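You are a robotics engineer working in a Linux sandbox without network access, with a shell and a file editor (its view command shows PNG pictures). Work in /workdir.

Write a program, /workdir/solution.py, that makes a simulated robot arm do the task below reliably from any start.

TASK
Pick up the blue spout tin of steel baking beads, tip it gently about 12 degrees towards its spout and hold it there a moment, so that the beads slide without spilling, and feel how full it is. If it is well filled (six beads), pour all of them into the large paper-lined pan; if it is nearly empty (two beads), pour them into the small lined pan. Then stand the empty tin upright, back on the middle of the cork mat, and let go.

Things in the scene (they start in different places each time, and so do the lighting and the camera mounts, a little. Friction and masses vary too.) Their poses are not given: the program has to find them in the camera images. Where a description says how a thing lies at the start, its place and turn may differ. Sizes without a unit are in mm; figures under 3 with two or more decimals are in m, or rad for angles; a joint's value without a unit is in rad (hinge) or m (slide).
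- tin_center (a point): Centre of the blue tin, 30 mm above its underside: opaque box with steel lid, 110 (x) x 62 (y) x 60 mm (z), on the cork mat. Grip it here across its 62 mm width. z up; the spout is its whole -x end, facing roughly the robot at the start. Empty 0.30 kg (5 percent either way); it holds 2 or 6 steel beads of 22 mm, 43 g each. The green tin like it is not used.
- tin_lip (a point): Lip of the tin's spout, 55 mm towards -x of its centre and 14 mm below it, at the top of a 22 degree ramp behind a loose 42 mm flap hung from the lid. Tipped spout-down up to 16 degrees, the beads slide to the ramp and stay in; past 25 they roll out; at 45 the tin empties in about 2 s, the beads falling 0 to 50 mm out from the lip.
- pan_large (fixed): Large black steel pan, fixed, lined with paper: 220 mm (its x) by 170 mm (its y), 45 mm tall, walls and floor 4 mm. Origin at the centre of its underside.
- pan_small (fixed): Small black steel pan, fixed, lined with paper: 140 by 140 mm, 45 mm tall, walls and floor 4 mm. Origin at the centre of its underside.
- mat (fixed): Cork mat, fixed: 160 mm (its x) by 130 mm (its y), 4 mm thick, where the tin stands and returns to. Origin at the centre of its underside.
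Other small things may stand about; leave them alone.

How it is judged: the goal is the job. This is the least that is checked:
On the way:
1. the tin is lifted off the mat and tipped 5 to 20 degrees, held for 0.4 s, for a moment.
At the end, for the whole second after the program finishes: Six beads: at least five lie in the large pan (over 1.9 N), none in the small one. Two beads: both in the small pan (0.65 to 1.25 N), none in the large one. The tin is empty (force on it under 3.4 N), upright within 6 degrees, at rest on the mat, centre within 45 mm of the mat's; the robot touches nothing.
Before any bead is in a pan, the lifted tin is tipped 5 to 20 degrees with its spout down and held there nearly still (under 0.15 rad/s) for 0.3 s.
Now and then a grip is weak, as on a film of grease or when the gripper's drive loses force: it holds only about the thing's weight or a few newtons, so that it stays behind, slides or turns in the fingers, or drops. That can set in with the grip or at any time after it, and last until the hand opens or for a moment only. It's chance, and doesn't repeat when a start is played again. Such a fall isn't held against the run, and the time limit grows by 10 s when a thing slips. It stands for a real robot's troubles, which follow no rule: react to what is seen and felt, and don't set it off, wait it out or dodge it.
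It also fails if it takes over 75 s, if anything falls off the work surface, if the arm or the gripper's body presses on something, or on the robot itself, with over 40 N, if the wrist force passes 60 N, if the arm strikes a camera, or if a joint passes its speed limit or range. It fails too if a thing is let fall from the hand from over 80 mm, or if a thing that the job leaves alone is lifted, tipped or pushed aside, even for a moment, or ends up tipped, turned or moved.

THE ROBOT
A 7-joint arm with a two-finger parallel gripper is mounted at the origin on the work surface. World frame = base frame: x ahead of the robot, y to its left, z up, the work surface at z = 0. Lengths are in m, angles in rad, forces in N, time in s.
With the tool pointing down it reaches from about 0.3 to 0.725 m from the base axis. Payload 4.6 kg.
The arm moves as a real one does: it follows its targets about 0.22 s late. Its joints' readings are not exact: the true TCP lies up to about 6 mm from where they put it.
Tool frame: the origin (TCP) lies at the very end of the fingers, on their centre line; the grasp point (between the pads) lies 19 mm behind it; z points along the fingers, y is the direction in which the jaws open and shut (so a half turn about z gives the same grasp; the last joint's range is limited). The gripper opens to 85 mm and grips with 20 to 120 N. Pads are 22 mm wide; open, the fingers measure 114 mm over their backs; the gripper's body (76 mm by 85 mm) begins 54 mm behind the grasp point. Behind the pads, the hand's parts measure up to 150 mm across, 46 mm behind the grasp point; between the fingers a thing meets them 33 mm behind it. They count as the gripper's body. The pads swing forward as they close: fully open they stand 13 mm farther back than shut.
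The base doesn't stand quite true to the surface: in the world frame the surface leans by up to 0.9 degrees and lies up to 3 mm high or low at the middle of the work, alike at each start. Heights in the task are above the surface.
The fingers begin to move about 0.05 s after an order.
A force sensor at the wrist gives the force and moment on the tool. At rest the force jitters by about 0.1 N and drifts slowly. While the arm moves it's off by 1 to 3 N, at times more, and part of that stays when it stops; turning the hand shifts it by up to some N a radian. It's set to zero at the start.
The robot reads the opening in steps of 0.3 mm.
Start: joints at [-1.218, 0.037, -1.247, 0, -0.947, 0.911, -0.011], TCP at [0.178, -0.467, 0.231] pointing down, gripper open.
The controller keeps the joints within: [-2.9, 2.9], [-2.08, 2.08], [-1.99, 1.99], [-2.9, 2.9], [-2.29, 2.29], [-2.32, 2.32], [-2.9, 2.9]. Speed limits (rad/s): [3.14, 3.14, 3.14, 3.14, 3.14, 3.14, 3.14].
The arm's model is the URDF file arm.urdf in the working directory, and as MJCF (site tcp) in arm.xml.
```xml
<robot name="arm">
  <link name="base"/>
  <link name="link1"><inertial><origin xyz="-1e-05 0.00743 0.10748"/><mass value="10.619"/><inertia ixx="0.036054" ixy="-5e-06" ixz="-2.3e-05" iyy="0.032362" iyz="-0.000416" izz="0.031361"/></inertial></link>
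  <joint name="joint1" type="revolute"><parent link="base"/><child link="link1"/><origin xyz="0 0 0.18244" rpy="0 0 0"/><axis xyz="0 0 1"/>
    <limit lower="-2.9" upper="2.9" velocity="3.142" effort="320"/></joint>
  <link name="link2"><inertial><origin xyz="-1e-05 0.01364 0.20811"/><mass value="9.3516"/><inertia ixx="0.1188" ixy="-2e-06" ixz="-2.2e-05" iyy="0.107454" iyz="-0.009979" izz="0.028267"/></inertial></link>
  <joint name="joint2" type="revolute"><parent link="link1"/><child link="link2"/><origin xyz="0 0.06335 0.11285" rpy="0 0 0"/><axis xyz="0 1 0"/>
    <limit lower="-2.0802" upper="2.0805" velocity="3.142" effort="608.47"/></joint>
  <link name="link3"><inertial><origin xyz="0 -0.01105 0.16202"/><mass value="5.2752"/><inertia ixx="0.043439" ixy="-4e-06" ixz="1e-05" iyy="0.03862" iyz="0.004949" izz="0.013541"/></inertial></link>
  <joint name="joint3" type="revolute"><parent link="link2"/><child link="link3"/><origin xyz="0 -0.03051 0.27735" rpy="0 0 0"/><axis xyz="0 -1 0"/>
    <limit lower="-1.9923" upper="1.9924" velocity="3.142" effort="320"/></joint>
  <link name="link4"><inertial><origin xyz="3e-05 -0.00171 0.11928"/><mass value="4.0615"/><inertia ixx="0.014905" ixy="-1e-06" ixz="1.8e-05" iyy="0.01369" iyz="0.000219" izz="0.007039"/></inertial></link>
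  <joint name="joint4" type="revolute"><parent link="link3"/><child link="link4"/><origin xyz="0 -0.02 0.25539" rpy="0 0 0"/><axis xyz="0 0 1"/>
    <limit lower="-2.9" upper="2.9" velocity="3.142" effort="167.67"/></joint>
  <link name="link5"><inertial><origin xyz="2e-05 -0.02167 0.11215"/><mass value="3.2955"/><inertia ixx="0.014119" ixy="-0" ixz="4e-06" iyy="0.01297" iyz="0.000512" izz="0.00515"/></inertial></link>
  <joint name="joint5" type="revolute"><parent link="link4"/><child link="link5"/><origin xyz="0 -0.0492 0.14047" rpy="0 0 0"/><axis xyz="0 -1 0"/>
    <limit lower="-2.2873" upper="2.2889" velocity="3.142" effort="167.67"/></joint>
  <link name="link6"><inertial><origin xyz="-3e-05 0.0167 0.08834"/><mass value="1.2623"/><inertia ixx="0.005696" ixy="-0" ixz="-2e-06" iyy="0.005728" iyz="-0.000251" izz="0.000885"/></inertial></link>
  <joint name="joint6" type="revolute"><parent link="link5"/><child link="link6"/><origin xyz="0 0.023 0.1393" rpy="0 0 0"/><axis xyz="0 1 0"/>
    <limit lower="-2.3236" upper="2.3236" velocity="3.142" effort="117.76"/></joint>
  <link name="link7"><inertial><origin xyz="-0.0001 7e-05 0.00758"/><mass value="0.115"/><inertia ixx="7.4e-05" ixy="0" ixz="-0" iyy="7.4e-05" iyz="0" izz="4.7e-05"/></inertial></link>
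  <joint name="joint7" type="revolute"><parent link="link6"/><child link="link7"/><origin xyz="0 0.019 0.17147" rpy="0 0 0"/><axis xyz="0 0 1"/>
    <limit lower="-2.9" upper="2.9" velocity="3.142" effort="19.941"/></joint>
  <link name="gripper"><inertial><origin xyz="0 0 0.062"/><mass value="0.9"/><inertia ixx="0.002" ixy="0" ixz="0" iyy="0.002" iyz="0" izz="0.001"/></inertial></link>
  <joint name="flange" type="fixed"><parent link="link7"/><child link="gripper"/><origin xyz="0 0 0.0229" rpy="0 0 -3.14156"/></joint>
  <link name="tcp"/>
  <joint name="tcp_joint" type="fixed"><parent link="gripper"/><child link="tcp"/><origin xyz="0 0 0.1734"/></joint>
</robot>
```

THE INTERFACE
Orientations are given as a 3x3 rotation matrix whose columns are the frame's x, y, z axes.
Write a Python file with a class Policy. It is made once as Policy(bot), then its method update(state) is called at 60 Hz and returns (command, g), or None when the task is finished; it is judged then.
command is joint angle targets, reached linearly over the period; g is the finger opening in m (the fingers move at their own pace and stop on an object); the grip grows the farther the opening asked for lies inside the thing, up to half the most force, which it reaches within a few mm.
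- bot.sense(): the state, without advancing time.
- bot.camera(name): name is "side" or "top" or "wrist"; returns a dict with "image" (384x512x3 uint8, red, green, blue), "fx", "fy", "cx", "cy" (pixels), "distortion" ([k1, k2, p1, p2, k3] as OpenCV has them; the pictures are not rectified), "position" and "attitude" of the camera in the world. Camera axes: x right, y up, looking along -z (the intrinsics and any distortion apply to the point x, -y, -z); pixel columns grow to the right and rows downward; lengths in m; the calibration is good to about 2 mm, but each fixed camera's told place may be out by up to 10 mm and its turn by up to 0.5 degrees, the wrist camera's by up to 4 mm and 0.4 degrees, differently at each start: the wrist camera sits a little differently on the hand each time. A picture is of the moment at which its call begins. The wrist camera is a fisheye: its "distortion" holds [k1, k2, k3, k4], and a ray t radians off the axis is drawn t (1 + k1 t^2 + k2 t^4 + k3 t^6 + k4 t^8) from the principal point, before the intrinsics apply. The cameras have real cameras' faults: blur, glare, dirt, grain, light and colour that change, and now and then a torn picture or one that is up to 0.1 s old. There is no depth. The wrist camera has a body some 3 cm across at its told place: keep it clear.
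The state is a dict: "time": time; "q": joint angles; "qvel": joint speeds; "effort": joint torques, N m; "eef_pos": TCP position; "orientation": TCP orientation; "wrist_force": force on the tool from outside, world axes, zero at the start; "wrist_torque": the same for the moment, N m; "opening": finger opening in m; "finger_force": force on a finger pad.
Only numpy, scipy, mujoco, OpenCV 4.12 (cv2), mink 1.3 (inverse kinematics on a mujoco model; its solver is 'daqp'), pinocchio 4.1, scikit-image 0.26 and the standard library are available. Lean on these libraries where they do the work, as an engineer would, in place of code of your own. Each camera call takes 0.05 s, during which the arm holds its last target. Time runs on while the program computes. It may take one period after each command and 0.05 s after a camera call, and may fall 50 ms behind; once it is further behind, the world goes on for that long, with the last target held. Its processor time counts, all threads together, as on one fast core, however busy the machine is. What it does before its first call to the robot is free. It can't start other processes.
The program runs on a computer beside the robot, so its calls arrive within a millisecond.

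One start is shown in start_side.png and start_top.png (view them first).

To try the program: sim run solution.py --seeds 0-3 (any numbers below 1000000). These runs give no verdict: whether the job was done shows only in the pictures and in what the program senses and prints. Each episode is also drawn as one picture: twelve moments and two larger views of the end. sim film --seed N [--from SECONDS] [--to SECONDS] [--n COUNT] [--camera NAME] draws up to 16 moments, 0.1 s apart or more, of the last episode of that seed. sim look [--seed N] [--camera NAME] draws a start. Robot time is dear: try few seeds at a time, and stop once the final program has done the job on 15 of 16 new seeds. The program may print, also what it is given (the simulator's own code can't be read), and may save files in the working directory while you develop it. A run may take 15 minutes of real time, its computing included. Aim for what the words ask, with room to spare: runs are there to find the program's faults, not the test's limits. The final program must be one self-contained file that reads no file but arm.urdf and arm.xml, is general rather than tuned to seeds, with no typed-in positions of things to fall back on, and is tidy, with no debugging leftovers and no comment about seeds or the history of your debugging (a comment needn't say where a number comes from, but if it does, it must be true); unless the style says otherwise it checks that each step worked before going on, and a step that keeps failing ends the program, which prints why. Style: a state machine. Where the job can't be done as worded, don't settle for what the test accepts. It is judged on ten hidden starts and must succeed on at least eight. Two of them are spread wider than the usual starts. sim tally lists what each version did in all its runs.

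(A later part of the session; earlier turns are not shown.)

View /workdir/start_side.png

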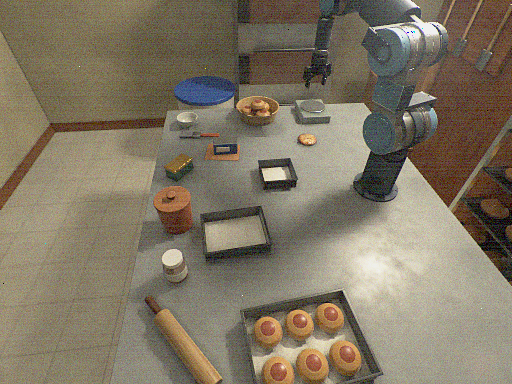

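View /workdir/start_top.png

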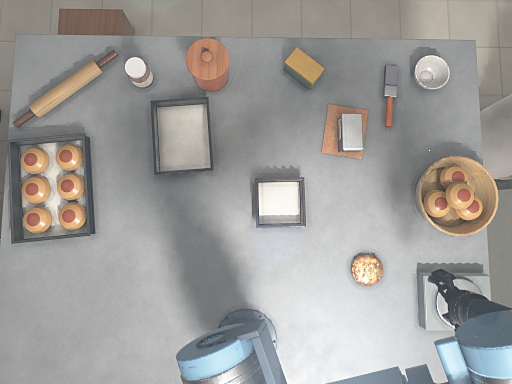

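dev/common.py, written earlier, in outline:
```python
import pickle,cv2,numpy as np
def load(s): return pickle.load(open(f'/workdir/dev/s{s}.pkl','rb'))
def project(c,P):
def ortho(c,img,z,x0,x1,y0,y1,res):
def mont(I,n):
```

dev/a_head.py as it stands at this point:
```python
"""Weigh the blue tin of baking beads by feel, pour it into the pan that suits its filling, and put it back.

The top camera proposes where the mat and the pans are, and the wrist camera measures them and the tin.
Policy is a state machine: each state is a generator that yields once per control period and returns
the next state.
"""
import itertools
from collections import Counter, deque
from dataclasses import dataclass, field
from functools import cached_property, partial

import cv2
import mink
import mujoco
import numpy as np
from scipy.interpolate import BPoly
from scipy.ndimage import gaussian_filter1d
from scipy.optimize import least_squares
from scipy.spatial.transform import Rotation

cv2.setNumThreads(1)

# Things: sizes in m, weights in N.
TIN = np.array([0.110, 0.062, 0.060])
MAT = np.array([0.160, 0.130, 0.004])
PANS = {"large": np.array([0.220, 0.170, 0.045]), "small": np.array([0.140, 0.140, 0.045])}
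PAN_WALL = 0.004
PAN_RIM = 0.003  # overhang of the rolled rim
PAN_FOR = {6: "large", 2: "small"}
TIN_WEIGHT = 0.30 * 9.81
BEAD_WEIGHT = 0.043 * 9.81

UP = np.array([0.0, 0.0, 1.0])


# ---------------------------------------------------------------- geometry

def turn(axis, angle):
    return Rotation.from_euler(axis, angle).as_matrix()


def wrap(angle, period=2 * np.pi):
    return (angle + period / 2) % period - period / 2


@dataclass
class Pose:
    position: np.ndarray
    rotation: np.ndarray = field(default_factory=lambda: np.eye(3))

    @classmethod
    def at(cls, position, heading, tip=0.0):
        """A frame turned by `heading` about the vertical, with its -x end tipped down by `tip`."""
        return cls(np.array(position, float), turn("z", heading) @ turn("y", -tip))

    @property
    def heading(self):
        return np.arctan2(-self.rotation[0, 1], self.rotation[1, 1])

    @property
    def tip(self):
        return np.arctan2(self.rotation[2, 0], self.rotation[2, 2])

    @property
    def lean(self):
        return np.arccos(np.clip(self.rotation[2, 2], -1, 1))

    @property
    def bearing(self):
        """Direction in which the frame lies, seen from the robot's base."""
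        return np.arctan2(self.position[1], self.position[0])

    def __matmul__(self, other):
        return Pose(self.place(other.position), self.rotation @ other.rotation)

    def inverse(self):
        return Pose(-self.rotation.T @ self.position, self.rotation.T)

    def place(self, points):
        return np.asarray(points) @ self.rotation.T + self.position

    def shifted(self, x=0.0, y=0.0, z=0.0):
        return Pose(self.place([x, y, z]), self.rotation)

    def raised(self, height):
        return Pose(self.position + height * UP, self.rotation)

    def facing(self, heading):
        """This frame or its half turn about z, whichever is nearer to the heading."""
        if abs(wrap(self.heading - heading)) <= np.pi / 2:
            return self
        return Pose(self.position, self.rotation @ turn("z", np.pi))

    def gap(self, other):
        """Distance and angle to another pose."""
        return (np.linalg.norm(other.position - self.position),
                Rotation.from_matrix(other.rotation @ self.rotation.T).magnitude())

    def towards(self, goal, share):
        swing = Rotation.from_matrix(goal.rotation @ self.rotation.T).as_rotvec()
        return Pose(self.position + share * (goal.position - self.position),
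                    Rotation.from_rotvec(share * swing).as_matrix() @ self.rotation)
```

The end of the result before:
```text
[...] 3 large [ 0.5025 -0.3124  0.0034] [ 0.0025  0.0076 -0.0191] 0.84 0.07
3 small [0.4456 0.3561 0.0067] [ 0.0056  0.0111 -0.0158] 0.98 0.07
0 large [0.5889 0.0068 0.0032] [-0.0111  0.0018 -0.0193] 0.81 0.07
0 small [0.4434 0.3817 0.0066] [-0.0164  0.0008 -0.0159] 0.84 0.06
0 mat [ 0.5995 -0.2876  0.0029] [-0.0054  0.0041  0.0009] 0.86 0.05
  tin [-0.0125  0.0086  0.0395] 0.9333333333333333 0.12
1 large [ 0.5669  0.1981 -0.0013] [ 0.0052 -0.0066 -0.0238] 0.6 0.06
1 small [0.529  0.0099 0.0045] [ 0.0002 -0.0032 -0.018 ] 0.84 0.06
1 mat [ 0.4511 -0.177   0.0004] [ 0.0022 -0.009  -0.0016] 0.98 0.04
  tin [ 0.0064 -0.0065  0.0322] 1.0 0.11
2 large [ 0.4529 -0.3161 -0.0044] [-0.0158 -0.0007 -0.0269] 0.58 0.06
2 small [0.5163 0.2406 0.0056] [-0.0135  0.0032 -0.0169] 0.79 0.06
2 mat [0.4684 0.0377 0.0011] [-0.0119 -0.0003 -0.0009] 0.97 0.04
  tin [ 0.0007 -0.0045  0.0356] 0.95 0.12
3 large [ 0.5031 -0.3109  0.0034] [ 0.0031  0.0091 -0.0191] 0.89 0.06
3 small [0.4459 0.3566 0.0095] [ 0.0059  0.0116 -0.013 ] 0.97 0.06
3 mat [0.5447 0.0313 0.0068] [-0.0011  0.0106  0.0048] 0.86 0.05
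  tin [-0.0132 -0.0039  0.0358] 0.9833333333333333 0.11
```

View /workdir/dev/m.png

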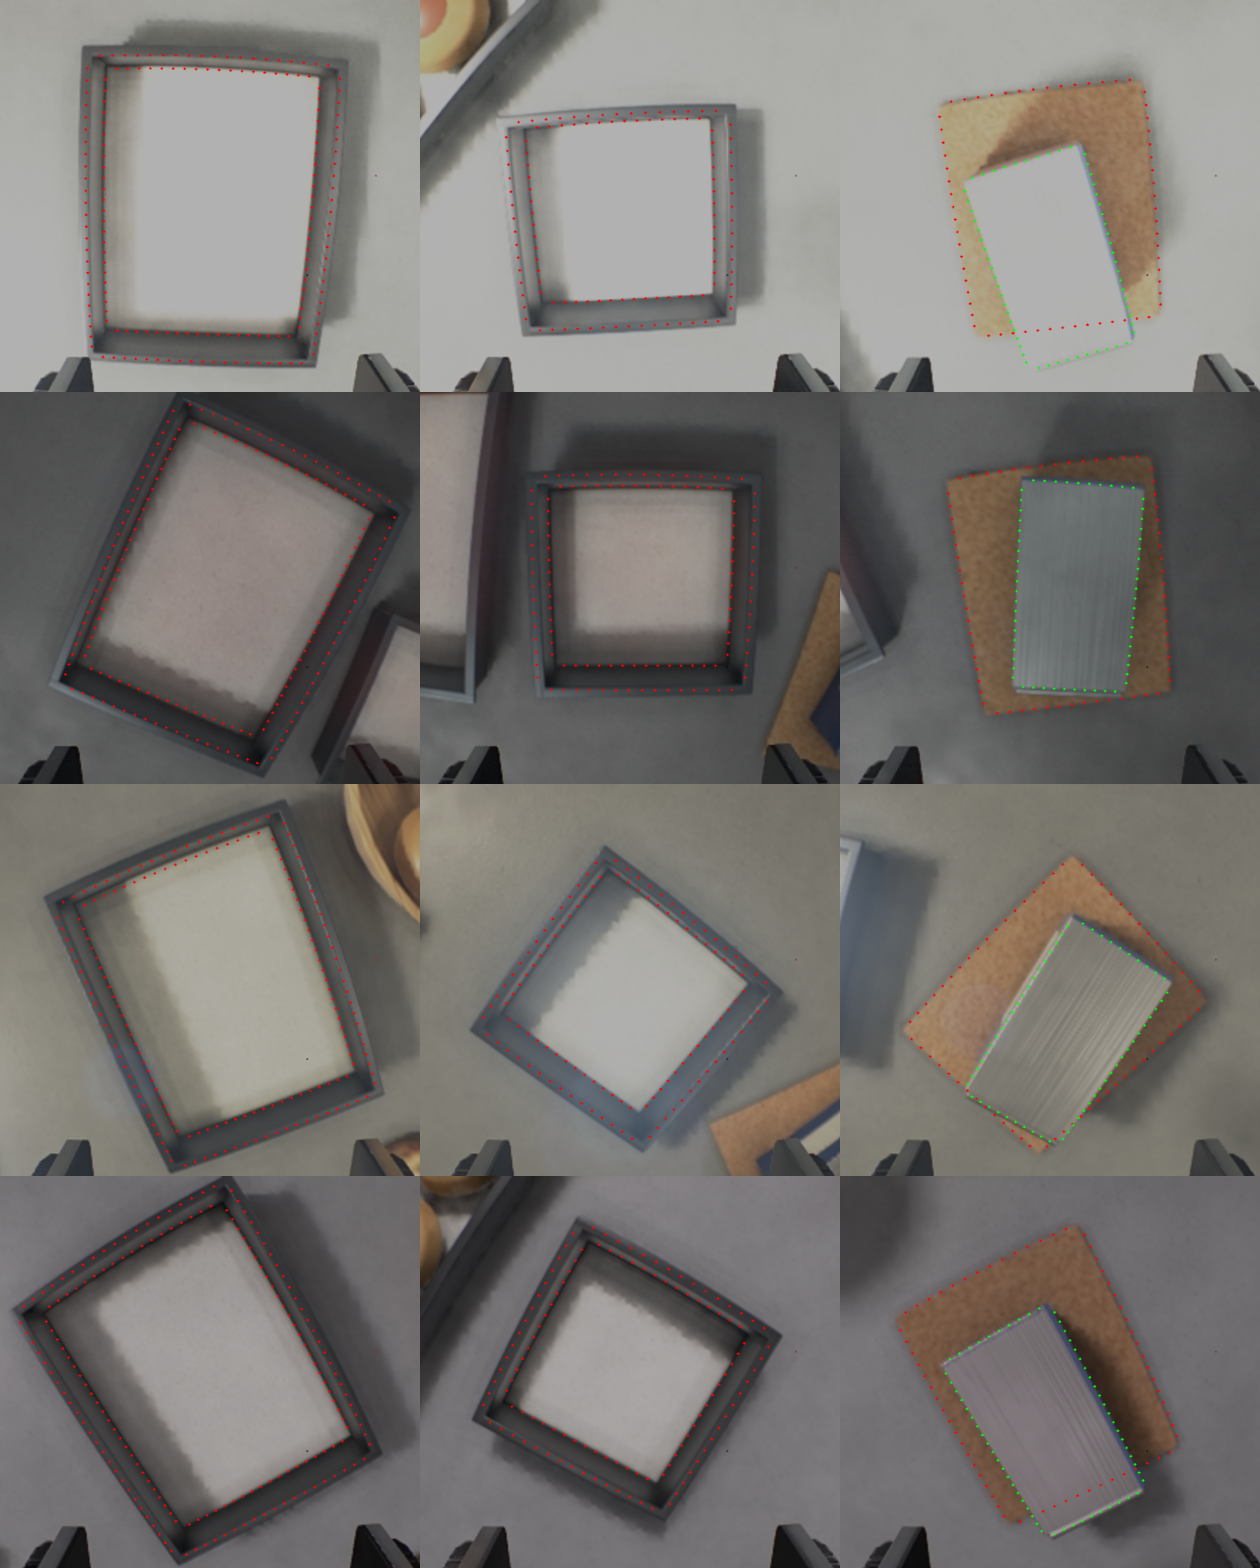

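```bash
cd /workdir/dev; sed -i 's/PAN_RIM = 0.003/PAN_RIM = 0.005/' a_head.py
cat > a_arm.py <<'E'

# ---------------------------------------------------------------- arm

class Arm:
    """Kinematics of the hand frame: at the grasp point, z towards the wrist, x towards the wrist camera."""

    TCP = Pose(np.array([0, 0, -0.019]), turn("x", np.pi))
    POSTURE = np.array([0, 0.2, -1.25, 0, -0.85, 0.85, 0])

    def __init__(self):
        model = mujoco.MjModel.from_xml_path("arm.xml")
        self.range = model.jnt_range[:, 1]
        self.configuration = mink.Configuration(model)
        self.reach = mink.FrameTask("tcp", "site", position_cost=1.0, orientation_cost=0.3)
        posture = mink.PostureTask(model, cost=2e-3 * np.array([0, 1, 1.5, 1, 1, 1, 0.3]), gain=0.3)
        posture.set_target(self.POSTURE)
        self.tasks = [self.reach, posture]
        self.limits = [mink.ConfigurationLimit(model, min_distance_from_limits=0.08)]

    def solve(self, q, hand, steps):
        """Joint angles near q for a pose of the hand, and whether they reach it."""
        tcp = hand @ self.TCP
        self.reach.set_target(mink.SE3.from_rotation_and_translation(mink.SO3.from_matrix(tcp.rotation), tcp.position))
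        self.configuration.update(q)
        for _ in range(steps):
            step = mink.solve_ik(self.configuration, self.tasks, 1.0, "daqp", damping=1e-6, limits=self.limits)
            self.configuration.integrate_inplace(step, 0.2 / max(np.abs(step).max(), 0.2))
        error = self.reach.compute_error(self.configuration)
        return self.configuration.q, np.linalg.norm(error[:3]) < 0.002 and np.linalg.norm(error[3:]) < 0.01

    def trace(self, q, hands):
        """Joint angles along a row of poses, or None if one of them is out of reach."""
        path = [q]
        for hand in hands:
            q, reached = self.solve(q, hand, 8)
            if not reached:
                return None
            path.append(q)
        return np.array(path)

E
cat > x2.py <<'E'
import pickle
class Policy(Base):
    name='r'
    def hov(s,p,h,z,back=0.025):
        return Pose.at([*p.position[:2],z],h).shifted(-back)
    def run(s):
        v=s.snap('top','top');s.seed=seed_of(v.position);T={}
        for n in('large','small','mat'): T[n]=propose(v,n)[0]
        for n in('large','small','mat'):
            yield from s.jmove(s.hov(T[n],T[n].bearing,.22),1.8);yield from s.wait(.5);v=s.snap(n);T[n],q=measure(v,n,T[n]);print(n,T[n].position.round(4),round(q,2))
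        mat=T['mat'].facing(T['mat'].bearing)
        tin,q=measure_standing_tin(v,mat.raised(.034));tin=tin.facing(tin.bearing);print('tin',tin.position.round(4),q)
        yield from s.move(tin.raised(.11).shifted(-.03),1.2);yield from s.wait(.5);v2=s.snap('near')
        t2,q=fit([v2],tin,LID);print('tin2',t2.position.round(4),q)
        tin,q=fit([v,v2],tin,LID);print('tin12',tin.position.round(4),q)
        yield from s.move(tin.raised(.07),.7);yield from s.move(tin.raised(.006),1.3);yield from s.wait(.4);yield from s.wait(.5,'tare');s.snap('open')
        s.g=0.045;yield from s.wait(1.0,'close');s.snap('held')
        yield from s.move(tin.raised(.036),1.2);yield from s.wait(.4);yield from s.wait(.5,'lift');s.snap('lift')
        c=s.pose.position
        yield from s.move(Pose.at(c,tin.heading,np.radians(12)),2);yield from s.wait(.5);yield from s.wait(1,'tilt');s.snap('tilt')
        F=lambda t:np.mean([l['wrist_force'][2] for l in s.log if l['tag']==t])
        w=F('tare')-F('tilt');print('W',F('tare')-F('lift'),w)
        pan=T['large' if w>4.63 else 'small']
        hs=[pan.bearing+wrap(pan.heading+k*np.pi/2-pan.bearing) for k in range(4)];h=min(hs,key=lambda h:abs(abs(h-pan.bearing)-1.3))
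        h=pan.bearing+np.sign(h-pan.bearing)*np.clip(abs(h-pan.bearing),1.05,1.7)
        yield from s.move(Pose.at([*c[:2],.108],tin.heading,-.08),1.5)
        P=Pose.at([*pan.position[:2],.108],h,-.08)
        yield from s.move(P,3);yield from s.wait(.4);yield from s.wait(.4,'over');s.snap('over')
        c2=Pose.at([*pan.position[:2],.102],h).shifted(.028).position
        yield from s.move(Pose.at(c2,h,np.radians(48)),4);yield from s.wait(2);yield from s.wait(.5,'poured');s.snap('pour');s.snap('pour_t','top');s.snap('pour_s','side')
        yield from s.move(P,1.8);yield from s.wait(.4);yield from s.wait(.4,'after');s.snap('after')
        print('W',[round(F('tare')-F(t),2) for t in('over','poured','after')])
        yield from s.move(mat.raised(.108),2.5);yield from s.move(mat.raised(.05),1.0);yield from s.wait(.4);yield from s.wait(.3,'pre');f0=F('pre')
        for i in range(200):
            s.pose=s.pose.raised(-.008/60);s.q,_=s.arm.solve(s.q,s.pose,2);yield
            if s.st['wrist_force'][2]-f0>2: break
        print('down',s.pose.position[2]-mat.position[2]);yield from s.wait(.4)
        s.g=.085;yield from s.wait(.7);yield from s.move(mat.raised(.2),1.3);yield from s.wait(.4);s.snap('end');s.snap('end_t','top')
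E
cat a_head.py a_vision.py a_arm.py x_base.py x2.py > probe2.py; cd ..; sim run dev/probe2.py --seeds 4-7; cd dev;python - <<'E'
from common import *
I=[];J=[]
for s in range(4,8):
    log,p=pickle.load(open(f'r{s}.pkl','rb'));log=[l for l in log if l['time']>10];g=lambda k:np.array([l[k] for l in log])
    I+=[plot(g('time'),g('wrist_force')[:,2],f'{s} Fz',h=170),plot(g('time'),np.einsum('nij,ni->nj',g('orientation'),g('wrist_torque')),'T tool',h=200),plot(g('time'),np.c_[g('opening')*1000,g('finger_force')],'open, ff',h=100)]
    J+=[cv2.resize(p[n][0]['image'][...,::-1],(384,288)) for n in('near','open','held','tilt','over','pour','pour_t','pour_s','after','end_t')]
cv2.imwrite('m.png',np.vstack(I));cv2.imwrite('m2.png',mont(J[:30],5))
E
```

View /workdir/dev/m.png

View /workdir/dev/m2.png

```text
seed 4: ran (45.53 s, 0.37 s of it while the program computed)
  peaks (forces smoothed over 0.04 s; joint_speed as a share of its limit): {'wrist_N': 30.3, 'joint_speed': 0.38}
  printed:
    large [ 0.4792 -0.3052 -0.0045] 0.99
    small [ 0.4401  0.3158 -0.0008] 0.98
    mat [0.5385 0.0228 0.0008] 1.0
    tin [0.5441 0.0334 0.0294] 0.9833333333333333
    tin2 [0.545  0.033  0.0302] 0.8333333333333334
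    tin12 [0.5446 0.0331 0.0307] 0.75
    W 3.8844051913327755 3.820153947527771
    W [np.float64(3.87), np.float64(3.11), np.float64(3.11)]
    down 0.034266666666666765
seed 5: ran (43.85 s, 0.35 s of it while the program computed)
  peaks (forces smoothed over 0.04 s; joint_speed as a share of its limit): {'wrist_N': 26.13, 'joint_speed': 0.48}
  printed:
    large [ 0.5679 -0.0136 -0.0014] 0.93
    small [ 0.4433 -0.2871 -0.0067] 0.98
    mat [0.4344 0.2895 0.0008] 0.95
    tin [0.4494 0.2961 0.047 ] 0.9333333333333333
    tin2 [0.4498 0.2927 0.0413] 1.0
    tin12 [0.4498 0.2943 0.0415] 0.7833333333333333
    W 5.7805598439233545 5.7421268332289825
    W [np.float64(5.7), np.float64(3.31), np.float64(3.13)]
    down 0.04760000000000002
seed 6: ran (44.78 s, 0.42 s of it while the program computed)
  peaks (forces smoothed over 0.04 s; joint_speed as a share of its limit): {'wrist_N': 25.86, 'joint_speed': 0.39}
  printed:
    large [ 0.6323 -0.0235  0.0041] 0.94
    small [ 0.5305 -0.3664 -0.003 ] 0.92
    mat [0.4812 0.3396 0.0097] 0.92
    tin [0.4823 0.3481 0.0466] 1.0
    tin2 [0.4829 0.3483 0.0455] 0.9833333333333333
    tin12 [0.4826 0.3482 0.0456] 0.925
    W 5.628147776413451 5.6002398854576265
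    W [np.float64(5.58), np.float64(3.18), np.float64(3.14)]
    down 0.040666666666666726
seed 7: ran (44.63 s, 0.38 s of it while the program computed)
  peaks (forces smoothed over 0.04 s; joint_speed as a share of its limit): {'wrist_N': 22.39, 'joint_speed': 0.44}
  printed:
    large [0.4471 0.0903 0.0015] 0.99
    small [0.5804 0.3302 0.0031] 0.91
    mat [ 0.6389 -0.2483  0.0039] 0.94
    tin [ 0.6373 -0.2485  0.0414] 0.9666666666666667
    tin2 [ 0.6377 -0.2484  0.0404] 0.9666666666666667
    tin12 [ 0.6375 -0.2484  0.0406] 0.9166666666666666
    W 5.535783651296879 5.436670630427598
    W [np.float64(5.35), np.float64(2.97), np.float64(2.92)]
    down 0.041600000000000054
seed 4 drawn, picture: /workdir/pics/film_32_4.png
seed 5 drawn, picture: /workdir/pics/film_32_5.png
seed 6 drawn, picture: /workdir/pics/film_32_6.png
seed 7 drawn, picture: /workdir/pics/film_32_7.png
4 run
```

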